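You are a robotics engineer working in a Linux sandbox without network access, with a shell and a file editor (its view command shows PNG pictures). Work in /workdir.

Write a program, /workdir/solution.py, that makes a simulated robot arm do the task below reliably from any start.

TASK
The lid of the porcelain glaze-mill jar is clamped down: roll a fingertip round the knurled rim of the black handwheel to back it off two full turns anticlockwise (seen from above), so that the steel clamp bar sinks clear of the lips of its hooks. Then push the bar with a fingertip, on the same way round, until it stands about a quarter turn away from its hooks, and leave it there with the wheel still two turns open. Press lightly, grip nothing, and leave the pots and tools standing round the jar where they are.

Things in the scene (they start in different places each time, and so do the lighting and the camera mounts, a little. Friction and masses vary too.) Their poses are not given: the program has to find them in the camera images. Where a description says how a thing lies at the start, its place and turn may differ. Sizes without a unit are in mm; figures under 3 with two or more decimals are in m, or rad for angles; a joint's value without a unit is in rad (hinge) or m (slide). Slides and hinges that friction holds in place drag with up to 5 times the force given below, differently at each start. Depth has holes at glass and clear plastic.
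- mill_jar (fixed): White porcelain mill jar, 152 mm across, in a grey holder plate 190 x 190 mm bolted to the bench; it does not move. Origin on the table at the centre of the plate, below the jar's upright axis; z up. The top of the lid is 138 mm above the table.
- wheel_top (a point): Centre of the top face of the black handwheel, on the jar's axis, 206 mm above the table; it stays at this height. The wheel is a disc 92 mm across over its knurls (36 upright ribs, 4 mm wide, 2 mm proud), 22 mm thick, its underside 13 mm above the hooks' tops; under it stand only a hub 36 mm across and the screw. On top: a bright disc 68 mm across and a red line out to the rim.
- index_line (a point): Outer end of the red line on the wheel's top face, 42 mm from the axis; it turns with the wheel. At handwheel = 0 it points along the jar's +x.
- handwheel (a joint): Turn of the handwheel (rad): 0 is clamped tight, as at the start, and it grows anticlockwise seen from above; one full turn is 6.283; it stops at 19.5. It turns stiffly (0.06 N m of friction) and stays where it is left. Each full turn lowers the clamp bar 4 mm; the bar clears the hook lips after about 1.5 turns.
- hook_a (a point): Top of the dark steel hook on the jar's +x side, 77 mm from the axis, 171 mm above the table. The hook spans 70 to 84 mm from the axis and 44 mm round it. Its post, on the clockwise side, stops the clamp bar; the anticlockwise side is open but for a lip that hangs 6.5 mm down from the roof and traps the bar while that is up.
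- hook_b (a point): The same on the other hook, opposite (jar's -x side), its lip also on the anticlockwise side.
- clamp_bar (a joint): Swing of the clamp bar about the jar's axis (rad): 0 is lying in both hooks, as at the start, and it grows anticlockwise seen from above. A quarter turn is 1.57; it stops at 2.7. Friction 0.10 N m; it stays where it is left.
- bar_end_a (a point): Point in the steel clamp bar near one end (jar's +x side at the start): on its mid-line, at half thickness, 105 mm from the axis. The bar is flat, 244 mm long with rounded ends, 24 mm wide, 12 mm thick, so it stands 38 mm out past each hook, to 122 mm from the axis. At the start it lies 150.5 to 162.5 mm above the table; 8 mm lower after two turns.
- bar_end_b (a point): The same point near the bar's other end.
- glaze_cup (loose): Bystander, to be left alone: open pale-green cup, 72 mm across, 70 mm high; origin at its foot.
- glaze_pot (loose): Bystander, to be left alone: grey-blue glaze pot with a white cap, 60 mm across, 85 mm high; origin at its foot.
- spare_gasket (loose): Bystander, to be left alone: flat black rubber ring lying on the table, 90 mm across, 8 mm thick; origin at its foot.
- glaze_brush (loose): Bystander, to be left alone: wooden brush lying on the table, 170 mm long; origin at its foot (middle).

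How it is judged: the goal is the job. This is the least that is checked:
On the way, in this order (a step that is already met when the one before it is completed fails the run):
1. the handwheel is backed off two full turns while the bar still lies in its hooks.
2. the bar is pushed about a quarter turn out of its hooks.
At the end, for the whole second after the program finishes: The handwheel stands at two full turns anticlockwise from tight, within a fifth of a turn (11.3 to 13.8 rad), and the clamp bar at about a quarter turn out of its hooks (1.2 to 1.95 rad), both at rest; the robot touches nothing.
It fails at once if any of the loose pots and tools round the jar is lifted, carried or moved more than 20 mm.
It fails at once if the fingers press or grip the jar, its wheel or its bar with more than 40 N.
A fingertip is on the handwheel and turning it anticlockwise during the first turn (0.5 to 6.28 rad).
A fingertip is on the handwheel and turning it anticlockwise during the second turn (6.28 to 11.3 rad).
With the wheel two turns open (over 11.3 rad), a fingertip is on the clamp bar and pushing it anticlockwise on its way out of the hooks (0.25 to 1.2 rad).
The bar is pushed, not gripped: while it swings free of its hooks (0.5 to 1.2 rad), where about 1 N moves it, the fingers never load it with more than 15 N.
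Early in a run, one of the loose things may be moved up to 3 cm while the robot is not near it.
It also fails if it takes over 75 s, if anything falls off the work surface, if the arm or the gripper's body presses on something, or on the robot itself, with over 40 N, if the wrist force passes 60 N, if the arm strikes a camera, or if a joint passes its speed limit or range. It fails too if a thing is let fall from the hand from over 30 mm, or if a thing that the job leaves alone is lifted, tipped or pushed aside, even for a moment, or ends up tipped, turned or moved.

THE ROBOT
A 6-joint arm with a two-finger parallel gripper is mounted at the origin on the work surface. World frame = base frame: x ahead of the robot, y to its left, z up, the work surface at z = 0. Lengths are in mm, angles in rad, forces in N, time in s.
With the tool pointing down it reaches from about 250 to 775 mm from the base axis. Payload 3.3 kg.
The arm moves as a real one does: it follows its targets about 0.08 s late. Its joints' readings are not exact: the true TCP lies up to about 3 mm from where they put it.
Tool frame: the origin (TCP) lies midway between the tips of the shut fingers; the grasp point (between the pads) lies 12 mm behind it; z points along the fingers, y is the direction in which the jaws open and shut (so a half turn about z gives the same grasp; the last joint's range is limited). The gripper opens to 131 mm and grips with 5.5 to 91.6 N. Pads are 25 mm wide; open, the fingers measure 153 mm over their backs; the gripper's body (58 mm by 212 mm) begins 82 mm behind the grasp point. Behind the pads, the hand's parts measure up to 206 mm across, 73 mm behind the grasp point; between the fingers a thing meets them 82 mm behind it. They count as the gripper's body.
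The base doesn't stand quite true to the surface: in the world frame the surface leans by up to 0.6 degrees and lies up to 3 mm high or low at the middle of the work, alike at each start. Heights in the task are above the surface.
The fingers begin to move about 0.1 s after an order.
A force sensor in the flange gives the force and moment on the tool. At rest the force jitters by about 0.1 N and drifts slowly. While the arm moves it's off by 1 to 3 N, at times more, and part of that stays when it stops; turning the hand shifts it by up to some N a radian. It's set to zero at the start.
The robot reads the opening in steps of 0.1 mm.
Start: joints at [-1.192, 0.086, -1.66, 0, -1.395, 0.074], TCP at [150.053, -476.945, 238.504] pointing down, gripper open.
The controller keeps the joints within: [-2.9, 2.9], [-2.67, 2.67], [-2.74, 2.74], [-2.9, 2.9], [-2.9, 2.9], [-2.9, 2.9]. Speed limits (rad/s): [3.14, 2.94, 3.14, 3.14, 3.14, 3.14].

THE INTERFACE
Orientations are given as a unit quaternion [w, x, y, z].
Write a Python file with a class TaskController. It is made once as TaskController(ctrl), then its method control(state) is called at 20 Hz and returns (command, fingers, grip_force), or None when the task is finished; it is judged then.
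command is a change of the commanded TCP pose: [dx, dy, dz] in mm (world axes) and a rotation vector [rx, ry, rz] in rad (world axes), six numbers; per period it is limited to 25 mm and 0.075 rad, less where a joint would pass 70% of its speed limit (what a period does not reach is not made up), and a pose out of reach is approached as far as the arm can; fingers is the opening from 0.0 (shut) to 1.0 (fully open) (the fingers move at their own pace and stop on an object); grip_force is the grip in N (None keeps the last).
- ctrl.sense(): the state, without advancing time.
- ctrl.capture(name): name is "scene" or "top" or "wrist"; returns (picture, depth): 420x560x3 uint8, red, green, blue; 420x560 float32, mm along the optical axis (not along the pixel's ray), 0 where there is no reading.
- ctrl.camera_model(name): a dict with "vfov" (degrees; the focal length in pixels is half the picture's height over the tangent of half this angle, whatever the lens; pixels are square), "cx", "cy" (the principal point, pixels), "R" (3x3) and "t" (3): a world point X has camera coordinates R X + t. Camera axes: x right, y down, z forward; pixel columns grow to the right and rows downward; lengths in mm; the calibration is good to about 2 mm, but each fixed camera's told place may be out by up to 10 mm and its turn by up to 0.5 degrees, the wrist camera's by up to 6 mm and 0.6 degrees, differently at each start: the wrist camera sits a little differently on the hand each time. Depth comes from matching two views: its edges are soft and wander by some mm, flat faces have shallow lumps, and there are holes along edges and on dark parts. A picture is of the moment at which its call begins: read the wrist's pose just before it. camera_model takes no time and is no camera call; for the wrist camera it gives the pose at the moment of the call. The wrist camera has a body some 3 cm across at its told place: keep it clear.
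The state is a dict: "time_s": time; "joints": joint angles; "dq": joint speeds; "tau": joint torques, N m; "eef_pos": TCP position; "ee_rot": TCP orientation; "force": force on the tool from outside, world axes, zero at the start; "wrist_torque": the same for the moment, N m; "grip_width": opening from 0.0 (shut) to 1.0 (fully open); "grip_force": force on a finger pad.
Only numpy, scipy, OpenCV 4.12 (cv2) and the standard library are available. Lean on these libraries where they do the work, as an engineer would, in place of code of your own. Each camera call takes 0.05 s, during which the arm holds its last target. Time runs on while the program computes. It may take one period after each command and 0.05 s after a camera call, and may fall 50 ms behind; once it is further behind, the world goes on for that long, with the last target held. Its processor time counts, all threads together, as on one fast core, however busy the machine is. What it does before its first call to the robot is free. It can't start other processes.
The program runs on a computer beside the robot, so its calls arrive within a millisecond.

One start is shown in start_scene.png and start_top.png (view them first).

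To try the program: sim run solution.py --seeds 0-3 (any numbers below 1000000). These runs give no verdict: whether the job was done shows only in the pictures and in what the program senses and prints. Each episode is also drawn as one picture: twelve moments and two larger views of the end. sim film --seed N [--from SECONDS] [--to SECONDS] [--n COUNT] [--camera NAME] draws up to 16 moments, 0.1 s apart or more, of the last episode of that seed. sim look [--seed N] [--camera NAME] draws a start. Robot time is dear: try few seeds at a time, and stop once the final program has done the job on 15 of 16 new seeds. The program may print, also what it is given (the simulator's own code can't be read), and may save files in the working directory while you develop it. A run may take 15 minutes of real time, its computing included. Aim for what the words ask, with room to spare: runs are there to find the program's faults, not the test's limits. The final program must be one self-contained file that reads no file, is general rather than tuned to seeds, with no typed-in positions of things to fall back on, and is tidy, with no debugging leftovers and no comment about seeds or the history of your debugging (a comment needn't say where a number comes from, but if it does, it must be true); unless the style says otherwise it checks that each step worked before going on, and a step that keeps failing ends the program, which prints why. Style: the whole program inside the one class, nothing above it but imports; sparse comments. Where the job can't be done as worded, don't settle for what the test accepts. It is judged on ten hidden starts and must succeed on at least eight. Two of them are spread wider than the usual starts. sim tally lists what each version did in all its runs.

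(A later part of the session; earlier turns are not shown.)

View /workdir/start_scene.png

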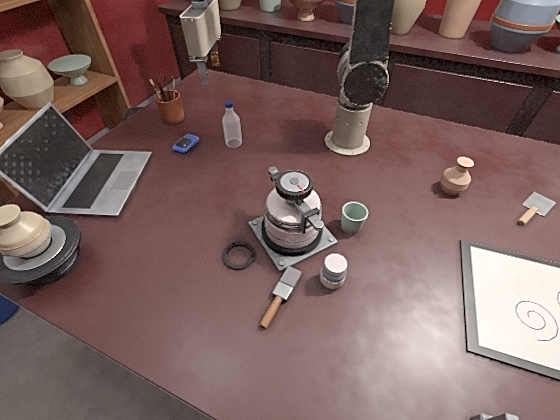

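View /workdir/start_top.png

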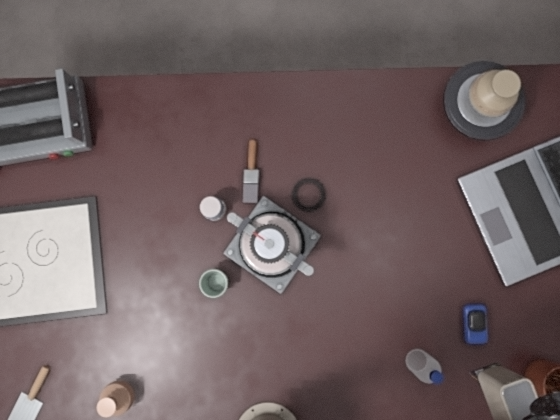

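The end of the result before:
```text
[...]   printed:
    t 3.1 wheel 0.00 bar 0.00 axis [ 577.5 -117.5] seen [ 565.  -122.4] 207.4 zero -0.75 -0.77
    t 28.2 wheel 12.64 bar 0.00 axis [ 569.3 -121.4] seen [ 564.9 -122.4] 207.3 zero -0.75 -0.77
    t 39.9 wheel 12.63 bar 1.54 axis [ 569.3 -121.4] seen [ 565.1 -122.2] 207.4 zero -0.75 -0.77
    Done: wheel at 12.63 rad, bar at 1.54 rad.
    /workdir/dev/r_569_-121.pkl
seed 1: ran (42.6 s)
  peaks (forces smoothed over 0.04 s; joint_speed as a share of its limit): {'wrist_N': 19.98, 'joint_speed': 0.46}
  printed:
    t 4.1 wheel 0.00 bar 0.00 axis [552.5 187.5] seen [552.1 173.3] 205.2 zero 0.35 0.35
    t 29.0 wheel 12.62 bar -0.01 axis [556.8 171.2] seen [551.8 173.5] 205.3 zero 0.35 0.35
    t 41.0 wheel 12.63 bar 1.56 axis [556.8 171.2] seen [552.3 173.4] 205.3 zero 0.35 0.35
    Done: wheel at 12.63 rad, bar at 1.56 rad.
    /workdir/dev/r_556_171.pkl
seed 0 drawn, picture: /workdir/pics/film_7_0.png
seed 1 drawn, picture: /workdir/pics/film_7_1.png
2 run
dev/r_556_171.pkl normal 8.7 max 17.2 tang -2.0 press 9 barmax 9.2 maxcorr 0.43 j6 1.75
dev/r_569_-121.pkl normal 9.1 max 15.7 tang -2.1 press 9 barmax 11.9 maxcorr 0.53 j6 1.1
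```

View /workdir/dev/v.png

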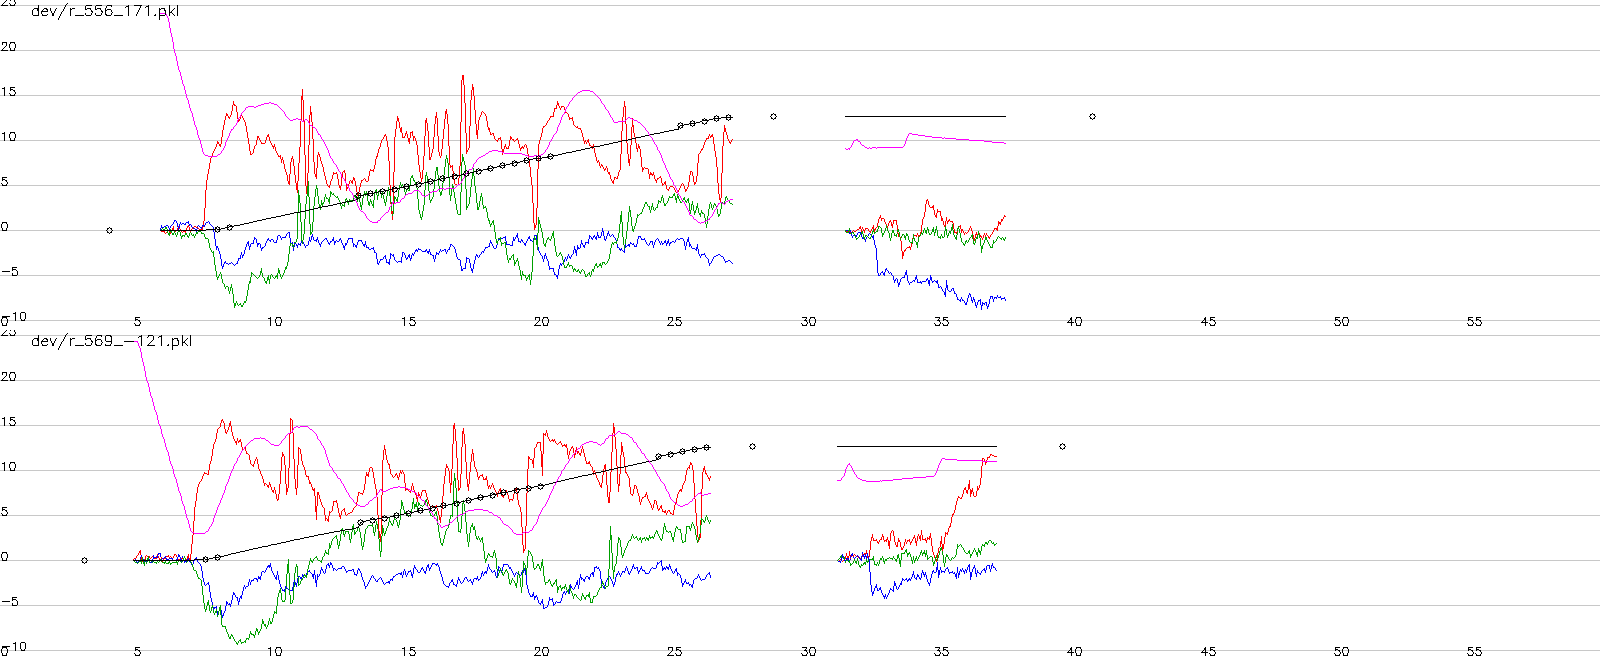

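```bash
cd /workdir; cat > dev/q.py <<'E'
import pickle,sys,numpy as np
np.set_printoptions(suppress=True,linewidth=200)
for f in sys.argv[1:]:
    log,caps,fix=pickle.load(open(f,'rb'))
    print(f)
    for l in log[::5]:
        st=l['st']
        if st['time_s']>27: print('%.2f'%st['time_s'],l['name'],st['force'].round(1),st['wrist_torque'].round(2),(st['eef_pos']-l['pos']).round(1),st['joints'].round(2),st['dq'].round(2),round(st['grip_force'],1))
E
python dev/q.py dev/r_*.pkl; sim film --seed 0 --from 31 --to 39 --n 12 --camera wrist
```

View /workdir/pics/film_7_0.png

```text
dev/r_556_171.pkl
27.25 roll [-5.  14.2  4.2] [2.02 1.19 0.18] [-0.8  3.9  0.2] [ 0.45  0.25 -1.58  0.   -1.31  0.12] [-0.   -0.04 -0.04 -0.   -0.   -0.  ] 5.6
27.55 move [-4.9 12.6  4.2] [1.73 1.2  0.17] [-0.7  1.8  0.2] [ 0.45  0.25 -1.59  0.   -1.31  0.12] [-0.   -0.03 -0.02 -0.    0.01 -0.  ] 5.1
27.80 move [ 0.6  4.  -0.1] [-0.01 -0.01  0.08] [ 3.2 -4.5 -0.2] [ 0.46  0.24 -1.6  -0.   -1.31  0.13] [ 0.06 -0.05 -0.07 -0.01  0.01  0.07] 0.0
28.05 move [ 1.6  5.  -2.2] [ 0.05 -0.03  0.07] [ -0.4  -1.2 -18.4] [ 0.47  0.23 -1.6  -0.   -1.31  0.14] [-0.   -0.04  0.07 -0.   -0.17  0.  ] 0.0
28.30 move [1.1 4.3 1.2] [0.03 0.02 0.07] [ 0.8  1.9 -4.8] [ 0.47  0.21 -1.55 -0.   -1.38  0.14] [ 0.   -0.06  0.17  0.   -0.17  0.  ] 0.0
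28.55 move [ 1.2  4.1 -0.7] [0.08 0.02 0.09] [ -4.9  26.8 -28.8] [ 0.43  0.18 -1.52 -0.   -1.44  0.1 ] [-0.38 -0.22  0.23 -0.   -0.44 -0.37] 0.0
28.80 wait [1.4 4.2 1.4] [-0.05 -0.05  0.07] [0.8 0.6 2.7] [ 0.37  0.15 -1.48 -0.   -1.51  0.04] [-0.02  0.   -0.    0.   -0.01 -0.03] 0.0
29.10 move [1.4 5.2 0.6] [ 0.05 -0.04  0.08] [ 9.5 -1.9 11.3] [ 0.37  0.15 -1.48 -0.   -1.51  0.04] [-0.   -0.   -0.03 -0.   -0.   -0.  ] 0.0
29.35 move [ 1.3  4.8 -0.6] [0.03 0.01 0.08] [22.6 -8.2 19.6] [ 0.4   0.09 -1.63 -0.   -1.43  0.16] [ 0.29 -0.46 -0.99 -0.    0.48  0.7 ] 0.0
29.60 wait [1.6 4.  0.3] [ 0.01 -0.01  0.06] [-2.4 -2.8 -1.4] [ 0.44  0.04 -1.74 -0.   -1.38  0.23] [ 0.    0.    0.03 -0.    0.04  0.02] 0.0
29.85 lower [ 1.1  4.1 -0.1] [0.02 0.01 0.08] [ 0.8 -1.1  4.4] [ 0.44  0.04 -1.73 -0.   -1.37  0.23] [ 0.01 -0.   -0.    0.    0.04  0.  ] 0.0
30.10 lower [0.6 4.8 0.2] [0.02 0.01 0.07] [1.5 0.1 8.9] [ 0.44  0.04 -1.74 -0.   -1.35  0.23] [ 0.    0.03 -0.1   0.01  0.11  0.  ] 0.0
30.35 lower [1.9 4.1 0.4] [0.02 0.01 0.07] [ 0.3 -0.1  9.3] [ 0.44  0.05 -1.77 -0.   -1.32  0.24] [ 0.    0.04 -0.11  0.    0.15  0.  ] 0.0
30.60 lower [1.6 4.4 0.5] [ 0.02 -0.    0.07] [ 0.1 -0.2  9.6] [ 0.44  0.06 -1.8  -0.   -1.28  0.24] [-0.    0.06 -0.11  0.    0.17 -0.  ] 0.0
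30.85 lower [0.2 3.9 0.2] [ 0.02 -0.    0.08] [-0.  -0.3  8.4] [ 0.44  0.08 -1.82 -0.   -1.24  0.24] [ 0.    0.06 -0.09 -0.    0.16 -0.  ] 0.0
31.10 lower [ 1.5  4.5 -0.4] [ 0.01 -0.    0.07] [-0.  -0.3  5.7] [ 0.44  0.09 -1.84 -0.   -1.2   0.24] [ 0.    0.05 -0.06  0.    0.11 -0.  ] 0.0
31.35 lower [0.9 4.2 0.4] [0.02 0.   0.06] [-0.  -0.3  2.1] [ 0.44  0.1  -1.86 -0.   -1.18  0.24] [-0.    0.02 -0.03  0.    0.05  0.  ] 0.0
31.60 wait [0.7 4.  0.3] [ 0.01 -0.    0.06] [ 0.1 -0.2  0.4] [ 0.44  0.1  -1.86 -0.   -1.18  0.24] [-0.  0. -0.  0.  0.  0.] 0.0
31.85 push [0.6 4.4 0.7] [ 0.02 -0.01  0.07] [0.  1.4 0.4] [ 0.44  0.1  -1.86 -0.   -1.18  0.23] [ 0.    0.   -0.   -0.    0.   -0.08] 0.0
32.10 push [ 0.6  4.7 -0.5] [0.04 0.   0.08] [-1.2  3.2 -1.1] [ 0.44  0.1  -1.86 -0.   -1.18  0.19] [-0.04  0.   -0.02 -0.   -0.   -0.18] 0.0
32.35 push [0.2 5.  0.4] [0.01 0.   0.08] [-0.5  2.  -0.5] [ 0.43  0.1  -1.86 -0.   -1.18  0.15] [-0.04 -0.02 -0.01  0.   -0.   -0.18] 0.0
32.60 push [ 0.7  4.4 -0.4] [0.02 0.01 0.07] [-0.3  1.8  0.3] [ 0.42  0.1  -1.87  0.   -1.18  0.1 ] [-0.04 -0.01 -0.01  0.   -0.   -0.18] 0.0
32.85 push [-0.   6.1  0.4] [0.29 0.18 0.07] [-0.3  1.7  0.4] [ 0.41  0.09 -1.87  0.   -1.18  0.06] [-0.03 -0.01 -0.01 -0.    0.01 -0.18] 0.7
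33.10 push [-1.5  8.3 -0.1] [0.72 0.35 0.07] [-0.6  2.4  0.4] [ 0.4   0.09 -1.87  0.   -1.18  0.01] [-0.03 -0.01 -0.01 -0.    0.   -0.19] 1.8
33.35 push [-1.4  8.5  0.1] [0.72 0.34 0.07] [-0.8  2.6  0.4] [ 0.39  0.09 -1.87  0.   -1.18 -0.04] [-0.04 -0.   -0.    0.    0.   -0.2 ] 1.8
33.60 push [-1.9  8.9 -0.2] [0.72 0.37 0.07] [-1.5  4.4  0.4] [ 0.38  0.09 -1.87  0.   -1.18 -0.11] [-0.07 -0.   -0.   -0.   -0.   -0.38] 1.8
33.85 push [ 1.6 10.1  0.1] [ 0.99 -0.15  0.11] [-2.3  5.   0.4] [ 0.36  0.09 -1.87  0.   -1.18 -0.22] [-0.09  0.   -0.    0.    0.01 -0.5 ] 1.6
34.10 push [-0.5 10.2 -0.7] [ 0.99 -0.06  0.12] [-4.2  4.3  0.5] [ 0.33  0.09 -1.87  0.   -1.18 -0.34] [-0.09  0.01  0.02  0.   -0.   -0.49] 1.6
34.35 push [-1.5  8.6 -0.8] [0.82 0.26 0.1 ] [-4.6  3.9  0.7] [ 0.31  0.1  -1.86  0.   -1.18 -0.47] [-0.09  0.04  0.04  0.   -0.   -0.49] 1.7
34.60 push [-3.8  7.9  0. ] [0.49 0.65 0.08] [-4.9  3.6  0.5] [ 0.29  0.11 -1.85  0.   -1.18 -0.59] [-0.09  0.05  0.05  0.   -0.   -0.48] 1.9
34.85 push [-5.5  6.6  0.1] [0.27 0.83 0.08] [-5.1  3.1  0.3] [ 0.27  0.12 -1.84  0.   -1.18 -0.71] [-0.08  0.06  0.07 -0.   -0.01 -0.48] 1.9
35.10 push [-4.8  6.7  1. ] [0.22 0.84 0.07] [-5.4  2.7  0.4] [ 0.25  0.14 -1.82  0.   -1.18 -0.83] [-0.07  0.07  0.07  0.   -0.01 -0.47] 1.9
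35.35 push [-5.6  6.8 -0.2] [0.21 0.82 0.08] [-5.7  2.2  0.4] [ 0.23  0.16 -1.8   0.   -1.18 -0.94] [-0.06  0.08  0.09  0.   -0.01 -0.46] 1.9
35.60 push [-5.9  6.3  0.5] [0.21 0.8  0.08] [-6.   1.8  0.5] [ 0.22  0.18 -1.78  0.   -1.18 -1.06] [-0.06  0.09  0.1   0.   -0.01 -0.46] 1.9
35.85 push [-5.8  7.2 -0.5] [0.18 0.8  0.06] [-6.2  1.2  0.5] [ 0.21  0.2  -1.75  0.   -1.19 -1.17] [-0.05  0.09  0.11  0.   -0.02 -0.45] 1.8
36.10 push [-6.9  6.3 -0.8] [0.15 0.8  0.08] [-6.4  0.7  0.5] [ 0.19  0.22 -1.72  0.   -1.19 -1.28] [-0.04  0.1   0.12  0.   -0.02 -0.44] 1.8
36.35 push [-6.3  5.4 -0.5] [0.1  0.8  0.06] [-6.5  0.1  0.5] [ 0.19  0.25 -1.69  0.   -1.2  -1.39] [-0.03  0.1   0.12 -0.   -0.02 -0.43] 1.8
36.60 push [-7.9  5.2 -0.3] [0.   0.81 0.06] [-6.6 -0.4  0.5] [ 0.18  0.27 -1.66  0.   -1.2  -1.5 ] [-0.02  0.1   0.13  0.   -0.02 -0.42] 1.8
36.85 push [-7.4  5.1 -1.3] [-0.06  0.79  0.06] [-5.6 -1.   0.5] [ 0.17  0.3  -1.63  0.   -1.21 -1.6 ] [-0.01  0.1   0.12  0.   -0.03 -0.38] 1.8
37.10 push [-7.5  4.4 -1.1] [-0.23  0.78  0.07] [-3.5 -1.1  0.7] [ 0.17  0.32 -1.6   0.   -1.22 -1.67] [ 0.    0.07  0.1  -0.01 -0.03 -0.22] 1.8
37.35 push [-6.9  2.9 -0.6] [-0.53  0.69  0.05] [-1.5 -0.9  0.5] [ 0.17  0.33 -1.58  0.   -1.22 -1.72] [ 0.    0.04  0.05 -0.   -0.01 -0.13] 1.9
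37.60 push [-6.7  1.8 -0.3] [-0.75  0.64  0.04] [-0.7 -0.8  0.5] [ 0.17  0.34 -1.58  0.   -1.23 -1.74] [-0.    0.02  0.03 -0.   -0.   -0.08] 2.0
37.85 wait [-6.9  1.2 -0.4] [-0.8   0.61  0.04] [ 0.2 -0.6  0.5] [ 0.17  0.34 -1.57  0.   -1.23 -1.75] [-0.    0.    0.01  0.   -0.   -0.01] 2.0
38.10 move [-6.6  3.  -0.1] [-0.45  0.62  0.06] [5.5 0.  0.4] [ 0.17  0.34 -1.57  0.   -1.23 -1.74] [ 0.   -0.01 -0.02  0.   -0.    0.24] 1.8
38.35 move [-3.1  4.8  0.6] [0.02 0.05 0.05] [ 1.6 -0.9 -2.7] [ 0.17  0.33 -1.6   0.   -1.22 -1.66] [-0.   -0.07 -0.08 -0.    0.03  0.19] 0.0
38.60 move [-3.5  4.9 -3.2] [0.02 0.06 0.06] [ -2.9  -1.7 -41.8] [ 0.17  0.3  -1.57  0.   -1.28 -1.65] [-0.   -0.22  0.38 -0.   -0.58  0.  ] 0.0
38.85 move [-2.6  4.6  2.5] [0.02 0.01 0.05] [ 2.5 -1.5 -0.2] [ 0.17  0.26 -1.48  0.   -1.39 -1.65] [-0.   -0.03  0.11  0.   -0.12  0.03] 0.0
39.10 move [-3.2  6.1  0.2] [ 0.02 -0.    0.07] [ 4.1 -6.  -3. ] [ 0.18  0.26 -1.48  0.   -1.4  -1.59] [ 0.06 -0.03 -0.01 -0.   -0.03  0.55] 0.0
39.35 move [-3.5  6.1 -0.8] [0.01 0.01 0.07] [ 5.9 -9.  -5.1] [ 0.2   0.24 -1.48  0.   -1.42 -1.39] [ 0.11 -0.08 -0.02  0.   -0.06  1.04] 0.0
39.60 move [-1.8  5.5 -0.6] [0.01 0.01 0.08] [  6.9 -10.6  -6.1] [ 0.23  0.22 -1.49  0.   -1.43 -1.08] [ 0.15 -0.09 -0.01 -0.   -0.08  1.36] 0.0
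39.85 move [-2.2  5.8  0.3] [0.03 0.   0.09] [  6.9 -10.5  -6.2] [ 0.27  0.2  -1.49  0.   -1.46 -0.73] [ 0.16 -0.09 -0.    0.   -0.1   1.43] 0.0
40.10 move [-1.5  5.5 -0.6] [0.04 0.01 0.08] [ 4.9 -9.  -6.5] [ 0.31  0.18 -1.49  0.   -1.48 -0.39] [ 0.15 -0.07 -0.    0.   -0.08  1.25] 0.0
40.35 move [0.5 4.3 0.8] [0.04 0.01 0.08] [ 2.1 -6.3 -6. ] [ 0.34  0.16 -1.49  0.   -1.5  -0.13] [ 0.1  -0.04  0.02 -0.   -0.06  0.84] 0.0
40.60 move [ 1.   4.8 -0.3] [0.05 0.01 0.08] [-0.1 -2.4 -3.4] [ 0.36  0.16 -1.48  0.   -1.51  0.02] [ 0.03 -0.01  0.01 -0.   -0.02  0.29] 0.0
40.85 wait [ 0.6  4.6 -0.3] [0.02 0.02 0.08] [-0.2 -0.7 -0.9] [ 0.36  0.15 -1.48  0.   -1.51  0.04] [ 0.   -0.01  0.01  0.   -0.    0.  ] 0.0
41.15 wait [0.8 4.5 0.1] [ 0.04 -0.01  0.08] [-0.  -0.2  0.2] [ 0.36  0.15 -1.48  0.   -1.51  0.04] [ 0.  0. -0.  0.  0.  0.] 0.0
dev/r_569_-121.pkl
27.10 move [-3.9 -1.2 -0.4] [-0.03  0.17  0.03] [-0.3 -2.6 -1.7] [-0.05  0.23 -1.6  -0.   -1.31  0.16] [ 0.05 -0.04 -0.04 -0.    0.01  0.04] 0.0
27.35 move [-5.2 -0.9 -2. ] [-0.06  0.2   0.04] [ -2.2  -0.6 -21. ] [-0.04  0.22 -1.58 -0.   -1.34  0.16] [ 0.   -0.09  0.27  0.   -0.34 -0.  ] 0.0
27.60 move [-3.7  0.8 -0.7] [0.13 0.08 0.04] [  7.6  15.1 -15.3] [-0.04  0.2  -1.54 -0.   -1.39  0.16] [-0.04 -0.04  0.02  0.   -0.14 -0.13] 0.0
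27.85 move [-6.6 -3.3  1.5] [-0.17  0.23  0.03] [  4.9  13.6 -13.6] [-0.11  0.16 -1.5  -0.   -1.49  0.08] [-0.33 -0.18  0.26  0.   -0.36 -0.29] 0.0
28.10 wait [-4.4 -1.4  0.1] [-0.04  0.17  0.04] [0.9 0.2 2.6] [-0.14  0.15 -1.47 -0.   -1.51  0.06] [-0.    0.    0.    0.   -0.   -0.01] 0.0
28.40 move [-4.6 -2.4  1.4] [-0.13  0.13  0.02] [-0.  -9.6  8.3] [-0.14  0.15 -1.48 -0.   -1.51  0.08] [ 0.03  0.   -0.07 -0.    0.    0.44] 0.0
28.65 move [-3.1 -1.3  0.5] [-0.04  0.13  0.03] [ -1.5 -20.5  11. ] [-0.1   0.15 -1.52 -0.   -1.48  0.32] [ 0.26 -0.03 -0.25  0.    0.21  1.37] 0.0
28.90 move [-2.8 -0.4 -0.2] [ 0.03  0.07 -0.01] [ -1.8 -16.9   8.5] [-0.03  0.14 -1.58 -0.   -1.43  0.68] [ 0.26  0.   -0.2   0.    0.2   1.35] 0.0
29.15 wait [-1.3  0.1 -0.5] [ 0.05  0.07 -0.  ] [-2.1 -3.5  0.5] [ 0.02  0.14 -1.61 -0.   -1.39  0.91] [ 0.07 -0.   -0.05 -0.    0.05  0.35] 0.0
29.40 lower [-2.  -0.2  0. ] [ 0.01  0.07 -0.  ] [-0.6 -1.4  0.2] [ 0.02  0.14 -1.62 -0.   -1.39  0.93] [ 0.01  0.   -0.    0.    0.01  0.  ] 0.0
29.65 lower [-1.7  0.2 -0.7] [0.01 0.09 0.01] [ 0.  -0.5  4.8] [ 0.02  0.14 -1.62 -0.   -1.38  0.93] [ 0.01  0.   -0.05  0.    0.07 -0.  ] 0.0
29.90 lower [-1.6  0.5 -0.4] [0.02 0.09 0.01] [ 0.3 -0.1 10.2] [ 0.02  0.14 -1.64 -0.   -1.35  0.93] [-0.    0.03 -0.09 -0.    0.13  0.  ] 0.0
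30.15 lower [-2.5 -0.1  0.6] [0.01 0.07 0.01] [ 0.1 -0.1 10. ] [ 0.02  0.16 -1.67 -0.   -1.32  0.93] [-0.    0.06 -0.11  0.    0.16  0.  ] 0.0
30.40 lower [-1.3  0.   0.1] [-0.01  0.06  0.  ] [-0.  -0.1  9.3] [ 0.02  0.17 -1.69 -0.   -1.28  0.93] [ 0.    0.06 -0.11 -0.    0.16  0.  ] 0.0
30.65 lower [-2.2  0.  -0.2] [-0.01  0.08  0.01] [-0.  -0.2  7.4] [ 0.02  0.19 -1.72 -0.   -1.24  0.93] [-0.    0.06 -0.08 -0.    0.14 -0.  ] 0.0
30.90 lower [-1.9 -0.1  0.1] [ 0.    0.07 -0.  ] [-0.  -0.2  4.3] [ 0.02  0.2  -1.73 -0.   -1.21  0.93] [-0.    0.04 -0.05  0.    0.08  0.  ] 0.0
31.15 wait [-1.7  0.1  0.2] [0.01 0.05 0.  ] [ 0.  -0.3  0.7] [ 0.02  0.2  -1.74 -0.   -1.2   0.93] [ 0.    0.01 -0.01 -0.    0.02  0.  ] 0.0
31.40 push [-1.6  0.1  0.1] [0.01 0.06 0.  ] [ 0.2 -0.2  0.4] [ 0.02  0.2  -1.74 -0.   -1.19  0.93] [-0. -0. -0.  0.  0. -0.] 0.0
31.65 push [-1.6  0.2  0.4] [0.01 0.05 0.  ] [ 1.5  1.3 -1. ] [ 0.02  0.2  -1.75 -0.   -1.19  0.92] [-0.    0.   -0.04  0.    0.01 -0.14] 0.0
31.90 push [-1.9  0.1 -0.5] [0.01 0.06 0.02] [ 1.4  2.5 -0.9] [ 0.02  0.2  -1.76 -0.   -1.19  0.88] [-0.02 -0.05 -0.04  0.    0.01 -0.17] 0.0
32.15 push [-2.2  0.1  0.3] [0.01 0.08 0.  ] [1.7 1.3 0.3] [ 0.02  0.19 -1.76 -0.   -1.19  0.83] [-0.02 -0.03 -0.03  0.    0.01 -0.17] 0.0
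32.40 push [-2.1  0.6 -0.1] [0.02 0.08 0.01] [1.6 0.8 0.4] [ 0.01  0.18 -1.77 -0.   -1.19  0.79] [-0.02 -0.03 -0.04  0.    0.01 -0.17] 0.0
32.65 push [-0.7  3.1  0.2] [ 0.78 -0.21 -0.01] [1.9 1.  0.5] [ 0.01  0.17 -1.78 -0.   -1.19  0.75] [-0.01 -0.03 -0.03  0.    0.01 -0.17] 1.8
32.90 push [-0.2  3.7 -0.1] [ 0.82 -0.38 -0.  ] [1.9 1.2 0.6] [ 0.    0.16 -1.79 -0.   -1.19  0.71] [-0.02 -0.03 -0.04 -0.    0.   -0.17] 2.2
33.15 push [ 0.3  4.5 -0.2] [ 0.87 -0.33  0.  ] [2.5 1.9 0.4] [-0.    0.15 -1.8  -0.   -1.19  0.66] [-0.03 -0.04 -0.04  0.    0.01 -0.25] 2.2
33.40 push [-1.4  4.4  0.4] [ 0.88 -0.27  0.01] [3.5 3.4 0.4] [-0.01  0.14 -1.82 -0.   -1.18  0.58] [-0.06 -0.06 -0.07  0.    0.01 -0.42] 2.3
33.65 push [-0.7  3.7  0.5] [ 0.87 -0.23  0.01] [3.1 3.8 0.5] [-0.03  0.13 -1.83 -0.   -1.18  0.46] [-0.07 -0.06 -0.06 -0.    0.   -0.47] 2.2
33.90 push [-1.7  2.9  0.9] [ 0.83 -0.18  0.02] [2.6 4.1 0.4] [-0.05  0.11 -1.85 -0.   -1.18  0.34] [-0.08 -0.05 -0.05 -0.    0.   -0.48] 2.2
34.15 push [-2.1  3.   0.7] [ 0.84 -0.16  0.03] [2.1 4.3 0.5] [-0.07  0.1  -1.86 -0.   -1.18  0.22] [-0.08 -0.04 -0.04  0.    0.   -0.49] 2.2
34.40 push [-3.3  2.5  0.1] [ 0.81 -0.16  0.03] [1.6 4.5 0.5] [-0.09  0.09 -1.87 -0.   -1.18  0.1 ] [-0.09 -0.02 -0.02 -0.    0.   -0.49] 2.2
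34.65 push [-3.3  2.5  1.1] [ 0.82 -0.17  0.04] [1.1 4.6 0.5] [-0.11  0.09 -1.87 -0.   -1.18 -0.02] [-0.09 -0.01 -0.01  0.    0.   -0.49] 2.1
34.90 push [-4.1  2.9  0.6] [ 0.8  -0.26  0.07] [0.5 4.7 0.5] [-0.14  0.09 -1.87 -0.   -1.18 -0.14] [-0.09 -0.   -0.   -0.    0.   -0.49] 2.1
35.15 push [-1.8  0.4  0.1] [ 0.81 -0.45  0.08] [-0.7  4.9  0.5] [-0.16  0.09 -1.87 -0.   -1.18 -0.27] [-0.09 -0.   -0.    0.    0.   -0.49] 2.0
35.40 push [-3.7  1.5 -0.6] [ 0.86 -0.22  0.07] [-2.4  5.3  0.8] [-0.18  0.09 -1.87 -0.   -1.18 -0.39] [-0.09  0.03  0.03 -0.    0.   -0.49] 2.0
35.65 push [-5.5  1.1  0.1] [0.81 0.21 0.06] [-2.9  5.2  0.6] [-0.21  0.1  -1.86 -0.   -1.18 -0.51] [-0.09  0.04  0.04 -0.   -0.   -0.49] 2.1
35.90 push [-8.4 -0.4  1.8] [0.64 0.78 0.04] [-3.3  5.   0.4] [-0.23  0.11 -1.85 -0.   -1.18 -0.63] [-0.09  0.06  0.06  0.   -0.   -0.49] 2.3
36.15 push [-9.6 -0.9  1.2] [0.57 0.84 0.05] [-3.8  4.7  0.4] [-0.25  0.13 -1.83 -0.   -1.18 -0.75] [-0.08  0.06  0.07 -0.   -0.01 -0.48] 2.3
36.40 push [-8.9 -0.6  0.4] [0.51 0.86 0.05] [-4.3  4.5  0.4] [-0.27  0.14 -1.81 -0.   -1.18 -0.87] [-0.07  0.07  0.08 -0.   -0.01 -0.47] 2.3
36.65 push [-9.3 -2.8  0.6] [0.44 0.89 0.08] [-3.8  2.6  0.4] [-0.28  0.16 -1.79 -0.   -1.19 -0.98] [-0.05  0.06  0.06  0.   -0.01 -0.33] 2.2
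36.90 push [-11.6  -4.9   1.6] [-0.06  1.53  0.03] [-2.9  1.1  0.4] [-0.29  0.17 -1.78 -0.   -1.19 -1.04] [-0.03  0.05  0.05 -0.   -0.01 -0.19] 2.5
37.15 push [-12.   -5.3   2.3] [-0.08  1.47  0.04] [-2.5  0.3  0.2] [-0.29  0.18 -1.77 -0.   -1.19 -1.08] [-0.02  0.02  0.03  0.   -0.   -0.11] 2.4
37.40 wait [-11.4  -5.5   2. ] [-0.1   1.47  0.03] [-2.1 -0.3  0.3] [-0.3   0.19 -1.76 -0.   -1.19 -1.1 ] [-0.01  0.01  0.02 -0.   -0.   -0.07] 2.4
37.65 move [-11.5  -5.6   2.3] [-0.12  1.47  0.04] [-1.  -2.   0.3] [-0.3   0.19 -1.76 -0.   -1.19 -1.1 ] [-0. -0. -0.  0.  0. -0.] 2.4
37.90 move [-6.2 -6.4  1.3] [-0.2   0.2   0.08] [ 1.7 -7.   0.1] [-0.29  0.18 -1.77 -0.   -1.19 -1.03] [ 0.05 -0.08 -0.09  0.    0.    0.4 ] 0.0
38.15 move [-6.  -5.4 -3.4] [-0.19  0.17  0.08] [ -1.9  -2.1 -32.5] [-0.28  0.16 -1.78 -0.   -1.2  -0.99] [ 0.02 -0.12  0.12 -0.   -0.36  0.01] 0.0
38.40 move [-5.9 -6.8  2.7] [-0.19  0.19  0.07] [ -0.5  -1.9 -17. ] [-0.28  0.11 -1.69 -0.   -1.34 -0.99] [ 0.   -0.16  0.39  0.   -0.47  0.  ] 0.0
38.65 move [-6.2 -5.6 -1.5] [-0.2   0.24  0.08] [-5.2 -6.8 -5.3] [-0.28  0.1  -1.66 -0.   -1.38 -0.95] [ 0.08 -0.    0.04  0.   -0.07  0.56] 0.0
38.90 move [-6.4 -5.5  0.3] [-0.17  0.22  0.07] [ -8.9 -11.4  -9.3] [-0.24  0.11 -1.62 -0.   -1.41 -0.7 ] [ 0.18  0.05  0.21  0.   -0.17  1.32] 0.0
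39.15 move [-5.6 -2.1 -0.6] [-0.1   0.19  0.04] [ -8.3 -11.   -8.9] [-0.2   0.12 -1.56 -0.   -1.46 -0.34] [ 0.19  0.08  0.26  0.   -0.18  1.44] 0.0
39.40 move [-4.9 -2.7  0.7] [-0.04  0.15  0.03] [-4.2 -5.6 -3.8] [-0.16  0.14 -1.5  -0.   -1.5  -0.04] [ 0.11  0.06  0.17  0.   -0.11  0.86] 0.0
39.65 wait [-4.8 -1.3  0.1] [-0.04  0.17  0.04] [-0.5 -0.6  0.8] [-0.14  0.15 -1.48 -0.   -1.51  0.06] [ 0.    0.01  0.    0.   -0.01  0.04] 0.0
39.95 wait [-4.6 -1.4  0.1] [-0.04  0.17  0.03] [-0.3 -0.6  0.3] [-0.14  0.15 -1.48 -0.   -1.51  0.06] [-0.    0.    0.01 -0.   -0.    0.  ] 0.0
picture: /workdir/pics/part_0_0.png
```

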